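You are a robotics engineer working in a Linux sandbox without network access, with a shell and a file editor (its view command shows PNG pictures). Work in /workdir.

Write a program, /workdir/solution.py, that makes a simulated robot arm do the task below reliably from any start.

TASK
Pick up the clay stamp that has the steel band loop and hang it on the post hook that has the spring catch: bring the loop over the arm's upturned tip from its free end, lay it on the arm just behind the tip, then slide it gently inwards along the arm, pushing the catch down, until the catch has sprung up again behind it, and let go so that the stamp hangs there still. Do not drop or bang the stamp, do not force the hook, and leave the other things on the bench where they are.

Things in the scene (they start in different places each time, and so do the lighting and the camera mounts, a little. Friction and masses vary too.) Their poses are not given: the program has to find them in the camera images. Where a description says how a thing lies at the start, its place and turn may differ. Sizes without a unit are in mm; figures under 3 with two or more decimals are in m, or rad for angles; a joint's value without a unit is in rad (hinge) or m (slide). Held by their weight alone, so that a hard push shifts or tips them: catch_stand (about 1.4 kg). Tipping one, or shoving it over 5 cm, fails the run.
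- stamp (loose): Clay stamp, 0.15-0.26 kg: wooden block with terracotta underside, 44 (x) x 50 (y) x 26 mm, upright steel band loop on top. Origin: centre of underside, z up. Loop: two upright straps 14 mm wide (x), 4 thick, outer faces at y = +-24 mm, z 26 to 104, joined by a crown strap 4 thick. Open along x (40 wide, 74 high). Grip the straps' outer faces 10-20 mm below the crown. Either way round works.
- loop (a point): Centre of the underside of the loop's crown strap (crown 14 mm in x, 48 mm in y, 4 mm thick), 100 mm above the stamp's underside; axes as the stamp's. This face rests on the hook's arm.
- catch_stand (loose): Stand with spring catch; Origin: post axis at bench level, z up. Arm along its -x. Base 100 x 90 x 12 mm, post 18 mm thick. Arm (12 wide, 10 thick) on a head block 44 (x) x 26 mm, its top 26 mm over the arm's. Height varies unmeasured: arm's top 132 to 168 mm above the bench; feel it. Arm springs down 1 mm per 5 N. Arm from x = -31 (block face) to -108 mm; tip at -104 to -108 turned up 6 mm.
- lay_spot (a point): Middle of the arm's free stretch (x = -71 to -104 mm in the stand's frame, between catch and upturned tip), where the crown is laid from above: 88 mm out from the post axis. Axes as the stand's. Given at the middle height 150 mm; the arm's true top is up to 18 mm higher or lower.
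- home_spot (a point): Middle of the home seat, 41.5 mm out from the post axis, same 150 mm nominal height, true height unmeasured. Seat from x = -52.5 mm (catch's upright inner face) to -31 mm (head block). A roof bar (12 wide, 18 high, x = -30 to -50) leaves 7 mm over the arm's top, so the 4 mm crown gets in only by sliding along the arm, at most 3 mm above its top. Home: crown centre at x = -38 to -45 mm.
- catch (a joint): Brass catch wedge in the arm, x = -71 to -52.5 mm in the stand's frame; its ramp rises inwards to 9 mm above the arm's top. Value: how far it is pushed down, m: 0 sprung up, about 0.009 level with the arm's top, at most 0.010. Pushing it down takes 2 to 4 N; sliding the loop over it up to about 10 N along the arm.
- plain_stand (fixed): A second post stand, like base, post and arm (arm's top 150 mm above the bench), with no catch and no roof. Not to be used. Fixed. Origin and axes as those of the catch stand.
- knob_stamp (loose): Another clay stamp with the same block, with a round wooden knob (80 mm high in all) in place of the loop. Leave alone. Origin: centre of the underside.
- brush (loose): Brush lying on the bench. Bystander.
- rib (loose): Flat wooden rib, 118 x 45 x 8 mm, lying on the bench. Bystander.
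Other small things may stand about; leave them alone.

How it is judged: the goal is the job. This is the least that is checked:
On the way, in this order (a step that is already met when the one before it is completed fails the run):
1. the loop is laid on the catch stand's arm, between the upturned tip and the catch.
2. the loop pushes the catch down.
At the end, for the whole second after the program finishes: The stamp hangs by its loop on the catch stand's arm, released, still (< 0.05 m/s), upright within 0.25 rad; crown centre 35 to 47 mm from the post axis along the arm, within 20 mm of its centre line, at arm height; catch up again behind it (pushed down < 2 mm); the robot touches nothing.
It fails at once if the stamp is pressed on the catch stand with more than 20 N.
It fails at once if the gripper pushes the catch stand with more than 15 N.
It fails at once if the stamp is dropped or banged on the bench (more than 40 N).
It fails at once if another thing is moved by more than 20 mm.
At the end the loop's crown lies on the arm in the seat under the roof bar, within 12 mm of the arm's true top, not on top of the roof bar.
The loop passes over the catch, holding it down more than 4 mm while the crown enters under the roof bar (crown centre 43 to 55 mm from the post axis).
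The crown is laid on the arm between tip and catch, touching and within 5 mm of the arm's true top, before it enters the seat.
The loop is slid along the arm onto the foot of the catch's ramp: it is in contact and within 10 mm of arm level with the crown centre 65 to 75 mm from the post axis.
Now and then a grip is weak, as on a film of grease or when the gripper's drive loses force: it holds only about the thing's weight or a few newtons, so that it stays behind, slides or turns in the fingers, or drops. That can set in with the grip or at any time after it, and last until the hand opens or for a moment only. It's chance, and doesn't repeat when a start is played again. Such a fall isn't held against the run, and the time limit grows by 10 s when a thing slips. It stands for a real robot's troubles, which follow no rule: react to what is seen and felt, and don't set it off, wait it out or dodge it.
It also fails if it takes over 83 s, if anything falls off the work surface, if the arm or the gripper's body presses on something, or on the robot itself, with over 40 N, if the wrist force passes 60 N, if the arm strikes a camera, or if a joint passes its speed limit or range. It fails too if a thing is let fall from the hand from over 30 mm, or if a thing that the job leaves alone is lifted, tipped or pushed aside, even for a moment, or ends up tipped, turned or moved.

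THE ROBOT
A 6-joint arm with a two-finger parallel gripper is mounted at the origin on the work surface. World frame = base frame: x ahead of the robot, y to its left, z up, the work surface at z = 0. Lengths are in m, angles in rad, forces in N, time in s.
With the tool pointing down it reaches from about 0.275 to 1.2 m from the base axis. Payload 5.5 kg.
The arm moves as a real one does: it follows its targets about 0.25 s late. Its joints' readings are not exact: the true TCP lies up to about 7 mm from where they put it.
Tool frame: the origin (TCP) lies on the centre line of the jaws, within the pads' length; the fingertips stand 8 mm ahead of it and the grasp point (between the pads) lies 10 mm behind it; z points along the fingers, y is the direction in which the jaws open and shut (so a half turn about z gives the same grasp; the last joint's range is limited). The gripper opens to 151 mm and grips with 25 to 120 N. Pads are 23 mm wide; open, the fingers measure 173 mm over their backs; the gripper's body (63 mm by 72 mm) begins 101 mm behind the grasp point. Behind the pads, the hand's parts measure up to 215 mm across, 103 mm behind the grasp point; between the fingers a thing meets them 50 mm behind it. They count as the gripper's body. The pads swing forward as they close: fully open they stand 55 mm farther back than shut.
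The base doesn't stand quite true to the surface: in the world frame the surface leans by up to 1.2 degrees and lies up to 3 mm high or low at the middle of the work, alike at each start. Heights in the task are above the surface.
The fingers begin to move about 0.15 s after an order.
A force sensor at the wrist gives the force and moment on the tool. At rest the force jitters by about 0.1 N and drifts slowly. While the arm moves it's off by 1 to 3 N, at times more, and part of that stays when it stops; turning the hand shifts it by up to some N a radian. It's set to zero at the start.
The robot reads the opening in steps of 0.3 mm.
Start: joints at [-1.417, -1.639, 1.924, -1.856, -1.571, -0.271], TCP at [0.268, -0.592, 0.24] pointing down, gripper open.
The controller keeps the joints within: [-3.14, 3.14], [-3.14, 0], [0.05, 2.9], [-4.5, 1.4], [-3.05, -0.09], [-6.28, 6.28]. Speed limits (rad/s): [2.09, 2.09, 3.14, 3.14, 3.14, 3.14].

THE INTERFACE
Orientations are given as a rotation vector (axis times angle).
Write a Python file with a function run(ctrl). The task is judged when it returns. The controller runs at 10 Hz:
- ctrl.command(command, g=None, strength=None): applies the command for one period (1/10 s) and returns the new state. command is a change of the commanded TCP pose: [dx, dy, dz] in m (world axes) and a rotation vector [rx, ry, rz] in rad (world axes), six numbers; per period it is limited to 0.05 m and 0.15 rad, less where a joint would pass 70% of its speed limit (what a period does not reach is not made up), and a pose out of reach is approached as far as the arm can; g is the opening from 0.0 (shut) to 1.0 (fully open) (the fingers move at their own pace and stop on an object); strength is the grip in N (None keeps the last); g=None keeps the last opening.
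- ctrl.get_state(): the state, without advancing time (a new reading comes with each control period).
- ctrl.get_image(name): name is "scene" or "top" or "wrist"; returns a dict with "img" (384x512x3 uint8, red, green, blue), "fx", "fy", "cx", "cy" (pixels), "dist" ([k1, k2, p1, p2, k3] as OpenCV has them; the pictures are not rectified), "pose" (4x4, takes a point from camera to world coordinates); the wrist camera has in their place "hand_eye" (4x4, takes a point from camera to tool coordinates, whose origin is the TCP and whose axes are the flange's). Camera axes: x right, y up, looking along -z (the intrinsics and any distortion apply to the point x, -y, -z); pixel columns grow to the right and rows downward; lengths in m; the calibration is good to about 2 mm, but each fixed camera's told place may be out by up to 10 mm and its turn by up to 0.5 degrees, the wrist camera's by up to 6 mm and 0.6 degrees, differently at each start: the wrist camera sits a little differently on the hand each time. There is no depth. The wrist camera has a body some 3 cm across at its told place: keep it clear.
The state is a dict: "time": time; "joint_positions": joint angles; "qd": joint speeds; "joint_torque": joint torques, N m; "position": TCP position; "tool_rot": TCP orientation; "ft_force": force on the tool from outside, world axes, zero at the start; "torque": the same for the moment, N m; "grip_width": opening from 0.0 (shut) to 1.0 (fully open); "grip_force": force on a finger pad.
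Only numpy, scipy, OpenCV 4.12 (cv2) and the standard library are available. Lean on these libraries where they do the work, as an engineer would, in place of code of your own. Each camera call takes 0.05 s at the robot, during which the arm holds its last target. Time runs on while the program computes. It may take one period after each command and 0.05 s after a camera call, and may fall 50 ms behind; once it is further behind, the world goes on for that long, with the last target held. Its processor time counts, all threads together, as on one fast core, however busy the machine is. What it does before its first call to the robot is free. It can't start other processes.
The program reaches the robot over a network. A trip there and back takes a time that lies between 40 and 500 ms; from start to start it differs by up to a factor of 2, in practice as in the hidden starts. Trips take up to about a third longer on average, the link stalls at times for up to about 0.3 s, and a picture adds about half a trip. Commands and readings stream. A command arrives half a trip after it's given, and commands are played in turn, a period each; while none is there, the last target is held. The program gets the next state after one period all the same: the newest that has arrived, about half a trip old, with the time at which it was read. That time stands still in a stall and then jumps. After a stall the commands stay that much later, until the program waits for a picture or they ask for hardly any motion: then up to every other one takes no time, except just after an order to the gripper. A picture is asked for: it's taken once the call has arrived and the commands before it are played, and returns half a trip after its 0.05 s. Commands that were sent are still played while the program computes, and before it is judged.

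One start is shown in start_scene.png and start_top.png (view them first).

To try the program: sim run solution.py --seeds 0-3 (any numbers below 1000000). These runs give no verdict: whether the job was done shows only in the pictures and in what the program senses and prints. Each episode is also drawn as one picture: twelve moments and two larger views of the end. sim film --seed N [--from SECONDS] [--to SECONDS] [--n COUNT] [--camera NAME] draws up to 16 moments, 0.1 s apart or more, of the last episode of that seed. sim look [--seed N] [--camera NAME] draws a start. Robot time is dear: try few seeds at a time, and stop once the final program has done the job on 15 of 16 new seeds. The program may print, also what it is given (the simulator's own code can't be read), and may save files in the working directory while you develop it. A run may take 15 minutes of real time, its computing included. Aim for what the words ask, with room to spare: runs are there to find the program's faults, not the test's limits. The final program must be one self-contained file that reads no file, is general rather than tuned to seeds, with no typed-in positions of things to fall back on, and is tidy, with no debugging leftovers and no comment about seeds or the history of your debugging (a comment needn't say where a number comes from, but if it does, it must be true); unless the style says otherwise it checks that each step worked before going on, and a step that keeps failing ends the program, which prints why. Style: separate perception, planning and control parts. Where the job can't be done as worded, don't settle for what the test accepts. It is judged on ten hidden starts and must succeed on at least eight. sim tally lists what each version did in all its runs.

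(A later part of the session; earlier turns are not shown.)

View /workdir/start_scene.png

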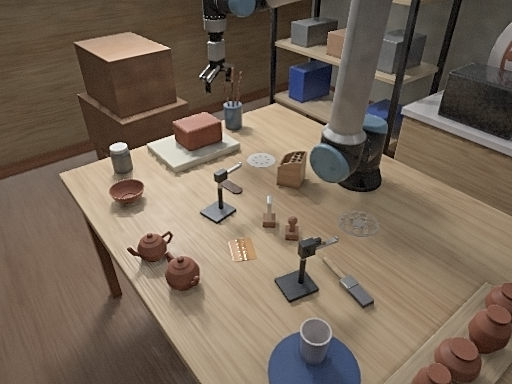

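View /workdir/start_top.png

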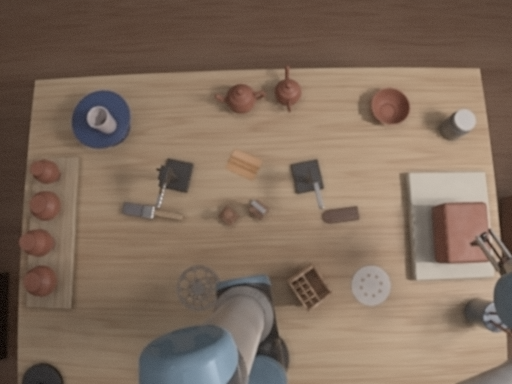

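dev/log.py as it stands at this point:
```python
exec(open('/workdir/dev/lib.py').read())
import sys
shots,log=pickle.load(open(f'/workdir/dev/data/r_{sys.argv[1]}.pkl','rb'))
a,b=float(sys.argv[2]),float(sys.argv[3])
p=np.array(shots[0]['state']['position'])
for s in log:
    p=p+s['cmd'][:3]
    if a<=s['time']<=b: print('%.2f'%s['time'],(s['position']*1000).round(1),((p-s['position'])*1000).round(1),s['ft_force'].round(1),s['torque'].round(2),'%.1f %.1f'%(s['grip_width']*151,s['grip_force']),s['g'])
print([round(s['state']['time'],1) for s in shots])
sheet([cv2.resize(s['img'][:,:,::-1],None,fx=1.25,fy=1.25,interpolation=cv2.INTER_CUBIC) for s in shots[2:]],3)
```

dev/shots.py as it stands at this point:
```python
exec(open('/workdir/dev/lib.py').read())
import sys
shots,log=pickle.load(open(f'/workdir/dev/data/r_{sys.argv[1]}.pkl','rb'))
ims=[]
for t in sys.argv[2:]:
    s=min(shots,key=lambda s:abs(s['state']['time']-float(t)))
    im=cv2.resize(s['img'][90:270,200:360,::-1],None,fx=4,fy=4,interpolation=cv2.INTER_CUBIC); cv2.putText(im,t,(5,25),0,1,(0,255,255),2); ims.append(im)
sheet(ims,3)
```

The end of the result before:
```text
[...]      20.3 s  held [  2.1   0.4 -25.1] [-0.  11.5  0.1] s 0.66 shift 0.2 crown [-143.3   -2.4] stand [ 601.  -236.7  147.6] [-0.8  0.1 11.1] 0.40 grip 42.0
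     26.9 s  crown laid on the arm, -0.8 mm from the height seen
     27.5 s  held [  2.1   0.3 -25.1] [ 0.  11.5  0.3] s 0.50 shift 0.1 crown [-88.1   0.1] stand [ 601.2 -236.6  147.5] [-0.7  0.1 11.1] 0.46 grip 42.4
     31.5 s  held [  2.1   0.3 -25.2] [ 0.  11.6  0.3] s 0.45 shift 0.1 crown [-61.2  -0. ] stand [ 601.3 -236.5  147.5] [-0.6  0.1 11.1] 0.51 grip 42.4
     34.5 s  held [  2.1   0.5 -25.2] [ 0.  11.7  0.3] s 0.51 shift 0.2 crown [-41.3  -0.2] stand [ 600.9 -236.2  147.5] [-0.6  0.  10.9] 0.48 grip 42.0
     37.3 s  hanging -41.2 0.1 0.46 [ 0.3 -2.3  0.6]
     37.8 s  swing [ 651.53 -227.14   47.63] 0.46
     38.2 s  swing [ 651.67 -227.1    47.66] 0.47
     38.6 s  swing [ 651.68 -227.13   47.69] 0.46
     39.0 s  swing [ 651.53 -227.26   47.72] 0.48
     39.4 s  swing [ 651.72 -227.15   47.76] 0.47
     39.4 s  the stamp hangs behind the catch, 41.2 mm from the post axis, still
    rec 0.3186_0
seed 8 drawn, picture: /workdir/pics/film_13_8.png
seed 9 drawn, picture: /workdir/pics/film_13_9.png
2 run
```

View /workdir/pics/film_13_8.png

```bash
cd /workdir; python3 dev/log.py 0.3374_0 25.2 35 | cut -c1-110; python3 dev/shots.py 0.3374_0 26.7 30.4 33.4 35.8 37.4 20
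```

View /workdir/dev/v.png

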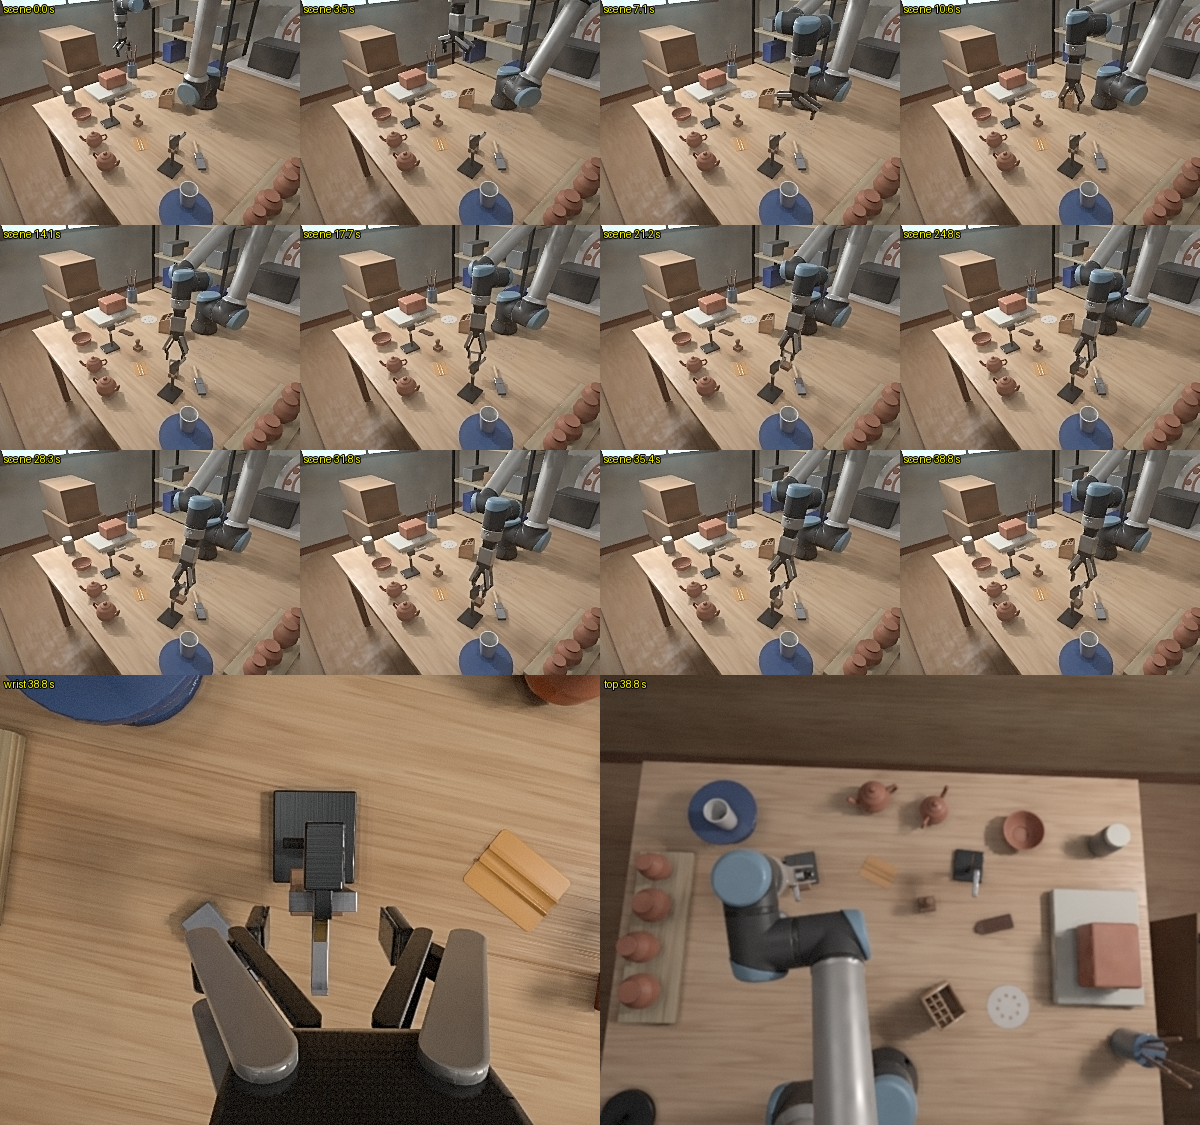

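```text
25.27 [518.4 252.9 120.9] [ 0.2  0.  -1.1] [ 0.9  0.6 -1.3] [-0.11  0.75 -0.02] 47.2 41.6 None
25.37 [518.4 252.9 120.6] [ 0.2  0.  -1.1] [ 0.9  0.2 -1.2] [-0.09  0.75 -0.01] 47.2 41.6 None
25.47 [518.4 252.9 120.2] [ 0.2  0.  -1. ] [ 0.7  0.5 -1.4] [-0.09  0.75 -0.02] 47.2 41.6 None
25.55 [518.4 252.9 119.9] [ 0.2  0.  -1.1] [ 0.7  0.1 -1.5] [-0.09  0.75 -0.02] 47.2 41.6 None
25.67 [518.4 252.9 119.5] [ 0.2  0.  -1. ] [ 0.5  0.2 -0.7] [-0.1   0.74 -0.01] 47.2 41.6 None
25.77 [518.5 252.9 119.2] [ 0.1  0.  -1.1] [ 0.4  0.2 -0. ] [-0.08  0.72 -0.01] 47.2 41.7 None
25.88 [518.6 253.  119. ] [-0.  -0.  -1.2] [0.3 0.1 1.2] [-0.07  0.69 -0.02] 47.2 41.8 None
25.98 [518.7 253.  118.8] [-0.1 -0.  -0.9] [-0.   0.1  2.3] [-0.07  0.68 -0.01] 47.2 41.9 None
26.06 [518.8 253.  118.6] [-0.2 -0.   0.4] [-0.1  0.1  3.3] [-0.06  0.66 -0.01] 47.2 41.9 None
26.06 [518.8 253.  118.6] [-0.2 -0.   0.4] [-0.1  0.1  3.3] [-0.06  0.66 -0.01] 47.2 41.9 None
26.27 [518.8 253.  118.5] [-0.2 -0.   0.5] [-0.   0.1  3. ] [-0.04  0.58 -0.01] 47.2 42.0 None
26.37 [518.8 253.  118.8] [-0.2 -0.   0.2] [1.1 0.4 1.8] [ 0.    0.41 -0.01] 47.2 42.0 None
26.47 [518.8 253.  119. ] [-0.2 -0.   0.1] [1.2 0.4 1.3] [-0.    0.38 -0.02] 47.2 41.9 None
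26.94 [518.7 253.  119.1] [ 0.8  0.1 -0.1] [1.  0.3 0.7] [-0.02  0.44 -0.01] 47.2 41.9 None
27.04 [518.7 253.  119.1] [ 1.6  0.3 -0.1] [0.6 0.2 0.9] [-0.07  0.6  -0.01] 47.2 41.9 None
27.14 [518.9 253.  119. ] [ 2.3  0.5 -0.1] [0.4 0.1 0.9] [-0.08  0.71 -0.  ] 47.2 41.9 None
27.25 [519.5 253.1 119.1] [ 2.6  0.5 -0.1] [0.1 0.4 1. ] [-0.07  0.7  -0.01] 47.2 41.9 None
27.34 [520.1 253.3 119. ] [ 2.9  0.6 -0.1] [0.5 0.6 0.7] [-0.08  0.7  -0.01] 47.2 41.9 None
27.44 [520.9 253.4 119. ] [ 3.   0.6 -0.1] [0.1 0.5 0.8] [-0.08  0.69 -0.01] 47.2 41.9 None
27.54 [521.7 253.6 119. ] [ 3.1  0.6 -0.1] [0.4 0.4 1. ] [-0.08  0.71 -0.02] 47.2 41.9 None
27.65 [522.6 253.8 119. ] [ 3.1  0.6 -0.1] [0.  0.3 0.9] [-0.08  0.69 -0.02] 47.2 41.9 None
27.73 [523.2 253.8 119. ] [ 3.3  0.7 -0.1] [0.  0.2 0.7] [-0.07  0.7  -0.02] 47.2 41.9 None
27.84 [524.2 254.1 119. ] [ 3.2  0.6 -0.1] [0.3 0.5 0.7] [-0.09  0.7  -0.01] 47.2 41.9 None
27.95 [525.2 254.3 119. ] [ 3.1  0.6 -0.1] [-0.2  0.3  0.9] [-0.08  0.7  -0.01] 47.2 41.9 None
28.04 [526.  254.4 119. ] [ 3.2  0.6 -0.1] [-0.1  0.2  0.8] [-0.08  0.69 -0.01] 47.2 41.9 None
28.14 [526.9 254.6 119. ] [ 3.2  0.6 -0. ] [-0.3  0.2  0.7] [-0.09  0.7  -0.02] 47.2 41.9 None
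28.25 [527.8 254.8 119. ] [ 3.1  0.6 -0. ] [-0.4  0.1  0.7] [-0.08  0.74 -0.01] 47.2 41.9 None
28.34 [528.6 254.9 118.9] [ 3.2  0.6 -0. ] [-1.3 -0.1  0.9] [-0.17  1.12 -0.01] 47.2 41.9 None
28.44 [529.4 255.1 118.9] [3.3 0.7 0. ] [-1.6 -0.1  1.3] [-0.19  1.18 -0.01] 47.2 41.9 None
28.54 [530.3 255.3 118.9] [3.3 0.7 0. ] [-1.4  0.1  0.8] [-0.18  1.19 -0.02] 47.2 41.9 None
28.65 [531.2 255.5 118.8] [3.2 0.6 0. ] [-1.6 -0.1  1.5] [-0.19  1.22 -0.02] 47.2 41.9 None
28.74 [532.  255.6 118.8] [3.3 0.7 0. ] [-1.9 -0.6  1.2] [-0.2   1.24 -0.02] 47.2 41.9 None
28.83 [532.8 255.8 118.8] [3.4 0.7 0.1] [-2.  -0.1  1.4] [-0.21  1.26 -0.01] 47.2 41.9 None
28.94 [533.8 256.  118.8] [3.4 0.6 0.1] [-1.5 -0.2  1.4] [-0.21  1.29 -0.01] 47.2 41.9 None
29.04 [534.7 256.2 118.8] [3.3 0.7 0. ] [-1.5 -0.4  1.3] [-0.21  1.3  -0.02] 47.2 41.9 None
29.15 [535.6 256.4 118.8] [3.3 0.6 0.1] [-2.1 -0.4  1.5] [-0.22  1.33 -0.01] 47.2 41.9 None
29.25 [536.5 256.5 118.8] [3.3 0.6 0.1] [-2.2 -0.6  1.3] [-0.23  1.34 -0.01] 47.2 41.9 None
29.35 [537.3 256.7 118.7] [3.3 0.6 0.1] [-1.9 -0.   0.9] [-0.24  1.37 -0.02] 47.2 41.9 None
29.44 [538.2 256.9 118.8] [3.4 0.6 0.1] [-2.2 -0.4  1.2] [-0.23  1.39 -0.02] 47.2 41.9 None
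29.54 [539.  257.  118.7] [3.4 0.7 0.1] [-2.3 -0.2  1.2] [-0.24  1.4  -0.01] 47.2 41.9 None
29.65 [540.  257.2 118.7] [3.3 0.6 0.1] [-2.1 -0.9  1.5] [-0.24  1.42 -0.02] 47.2 41.9 None
29.73 [540.7 257.4 118.7] [3.4 0.7 0.1] [-2.4 -0.4  1.8] [-0.24  1.43 -0.02] 47.2 41.9 None
29.84 [541.7 257.6 118.7] [2.7 0.5 0.1] [-2.5 -0.7  1.7] [-0.25  1.46 -0.02] 47.2 41.9 None
29.94 [542.5 257.7 118.7] [1.8 0.4 0.1] [-3.3 -0.6  2. ] [-0.29  1.66 -0.02] 47.2 41.9 None
30.03 [543.3 257.9 118.8] [1.  0.2 0. ] [-0.8 -0.5  2.1] [-0.12  0.87 -0.  ] 47.2 41.9 None
30.15 [544.  258.  118.9] [ 0.3  0.1 -0.1] [-0.1  0.1  2.1] [-0.08  0.67 -0.  ] 47.2 41.9 None
30.24 [544.2 258.1 119. ] [ 0.1  0.  -0.1] [-0.3 -0.3  2.1] [-0.08  0.7  -0.  ] 47.2 41.9 None
30.73 [544.5 258.1 119. ] [ 0.8  0.1 -0.2] [-0.1  0.   2. ] [-0.08  0.68 -0.01] 47.2 41.9 None
30.82 [544.5 258.1 119. ] [ 1.6  0.3 -0.2] [-0.4  0.   1.8] [-0.09  0.69 -0.01] 47.2 41.9 None
30.93 [544.8 258.2 119. ] [ 2.2  0.4 -0.2] [ 0.  -0.1  2. ] [-0.09  0.71 -0.01] 47.2 41.9 None
31.02 [545.2 258.3 118.9] [ 2.7  0.5 -0.2] [-0.5 -0.3  1.7] [-0.09  0.72 -0.01] 47.2 41.9 None
31.13 [546.  258.4 119. ] [ 2.7  0.5 -0.2] [-0.3 -0.1  1.7] [-0.1   0.72 -0.01] 47.2 41.9 None
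31.23 [546.8 258.6 118.9] [ 2.9  0.6 -0.2] [-0.5  0.1  2. ] [-0.09  0.73 -0.01] 47.2 41.9 None
31.32 [547.5 258.7 118.9] [ 3.   0.6 -0.2] [-0.4 -0.6  1.9] [-0.09  0.74 -0.01] 47.2 41.9 None
31.42 [548.3 258.9 118.9] [ 3.1  0.6 -0.2] [-0.3 -0.5  1.6] [-0.1   0.73 -0.01] 47.2 41.9 None
31.52 [549.3 259.1 118.9] [ 3.   0.6 -0.2] [-0.   0.1  1.8] [-0.09  0.73 -0.02] 47.2 41.9 None
31.63 [550.2 259.3 118.9] [ 3.   0.6 -0.1] [-0.   0.4  2. ] [-0.1   0.74 -0.01] 47.2 41.9 None
31.73 [551.  259.4 118.9] [ 3.   0.6 -0.1] [0.1 0.1 2. ] [-0.1   0.73 -0.02] 47.2 41.9 None
31.82 [551.9 259.6 118.9] [ 3.   0.6 -0.1] [0.1 0.2 1.9] [-0.1   0.75 -0.  ] 47.2 41.9 None
31.91 [552.6 259.7 118.9] [ 3.2  0.6 -0.1] [-0.1 -0.3  1.5] [-0.1   0.74 -0.01] 47.2 41.9 None
32.03 [553.7 260.  118.9] [ 3.   0.6 -0.1] [ 0.  -0.   1.8] [-0.09  0.75 -0.01] 47.2 41.9 None
32.12 [554.6 260.1 118.9] [ 3.   0.6 -0.1] [-0.3 -0.1  1.5] [-0.11  0.74 -0.02] 47.2 41.9 None
32.23 [555.5 260.3 118.9] [ 3.   0.6 -0.2] [-0.3 -0.1  2.1] [-0.1   0.76 -0.01] 47.2 41.9 None
32.33 [556.4 260.5 118.9] [ 2.9  0.6 -0.2] [0.3 0.3 1.9] [-0.09  0.7  -0.02] 47.2 41.9 None
32.42 [557.2 260.7 118.9] [ 3.   0.6 -0.2] [1.2 0.2 1.5] [0.03 0.15 0.  ] 47.2 41.9 None
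32.52 [558.2 260.8 118.9] [ 2.9  0.6 -0.2] [ 2.2  0.6 -1.5] [ 0.08 -0.12 -0.  ] 47.2 41.6 None
32.62 [558.9 261.  118.7] [ 3.1  0.6 -0. ] [-0.3 -0.  -0.4] [-0.09  0.72 -0.  ] 47.2 41.6 None
32.73 [559.8 261.2 118.7] [3.1 0.6 0. ] [-0.2 -0.3  0.5] [-0.08  0.71 -0.  ] 47.2 41.6 None
32.82 [560.5 261.3 118.7] [3.  0.6 0. ] [ 0.1 -0.5  0. ] [-0.09  0.71 -0.  ] 47.2 41.6 None
32.92 [561.5 261.5 118.7] [2.  0.4 0. ] [-0.  -0.1 -0.1] [-0.09  0.71 -0.01] 47.2 41.6 None
33.03 [562.4 261.7 118.7] [1.1 0.2 0. ] [0.1 0.2 0.1] [-0.09  0.7  -0.01] 47.2 41.6 None
33.12 [562.9 261.8 118.6] [0.6 0.1 0. ] [-0.1  0.2  0.1] [-0.08  0.7  -0.01] 47.2 41.6 None
33.23 [563.2 261.8 118.7] [0.3 0.1 0. ] [ 0.2  0.2 -0.3] [-0.09  0.7  -0.01] 47.2 41.6 None
33.69 [563.5 261.9 118.7] [0. 0. 0.] [-0. -0.  0.] [-0.08  0.71 -0.  ] 47.2 41.6 0.4635761589403974
33.79 [563.5 261.9 118.6] [0. 0. 0.] [ 0.  -0.   0.2] [-0.09  0.72 -0.01] 47.2 41.6 None
33.89 [563.4 261.9 118.6] [ 0.  -0.   0.1] [ 0.3 -0.   0. ] [-0.08  0.62 -0.01] 53.4 0.0 None
33.99 [563.5 261.9 118.7] [-0.  0. -0.] [ 0.3 -0.   0.1] [-0.08  0.62 -0.  ] 69.0 0.0 None
34.09 [563.5 261.9 118.6] [-0.2 -0.   1.2] [ 0.3 -0.1 -0.1] [-0.07  0.62 -0.01] 70.1 0.0 None
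34.19 [563.5 261.9 118.7] [-0.9 -0.1  4.4] [ 0.3 -0.  -0.2] [-0.08  0.6  -0.01] 70.1 0.0 None
34.29 [563.4 261.9 119.1] [-1.8 -0.3  8.8] [ 0.5  0.2 -0.1] [-0.07  0.62 -0.01] 70.1 0.0 None
34.39 [563.1 261.8 120.3] [-2.7 -0.4 13.6] [ 0.6  0.4 -0.5] [-0.07  0.62 -0.01] 70.1 0.0 None
34.49 [562.6 261.8 122.6] [-3.6 -0.6 18.2] [1.1 0.7 0.1] [-0.08  0.62 -0.02] 70.1 0.0 None
34.59 [561.9 261.6 126.3] [-4.4 -0.7 21.7] [ 0.8  0.5 -0.3] [-0.08  0.61 -0.01] 70.1 0.0 None
34.69 [560.9 261.5 131.4] [-4.9 -0.7 24. ] [ 0.5  0.6 -0.2] [-0.08  0.61 -0.02] 70.1 0.0 None
34.80 [559.6 261.3 137.9] [-5.  -0.8 24.3] [-0.   0.8  0.3] [-0.07  0.61 -0.01] 70.1 0.0 None
34.88 [558.5 261.1 143.4] [-5.1 -0.8 24.8] [-0.   0.9  0.2] [-0.07  0.62 -0.02] 70.1 0.0 None
35.00 [557.  260.9 151.5] [-4.5 -0.7 21.6] [ 0.5  0.7 -0. ] [-0.08  0.61 -0.01] 70.1 0.0 None
[0.2, 0.5, 3.5, 3.7, 5.8, 7.3, 9.5, 9.8, 12.5, 12.7, 17.3, 19.9, 26.7, 30.4, 33.4, 35.8, 36.2, 36.5, 36.8, 37.
```

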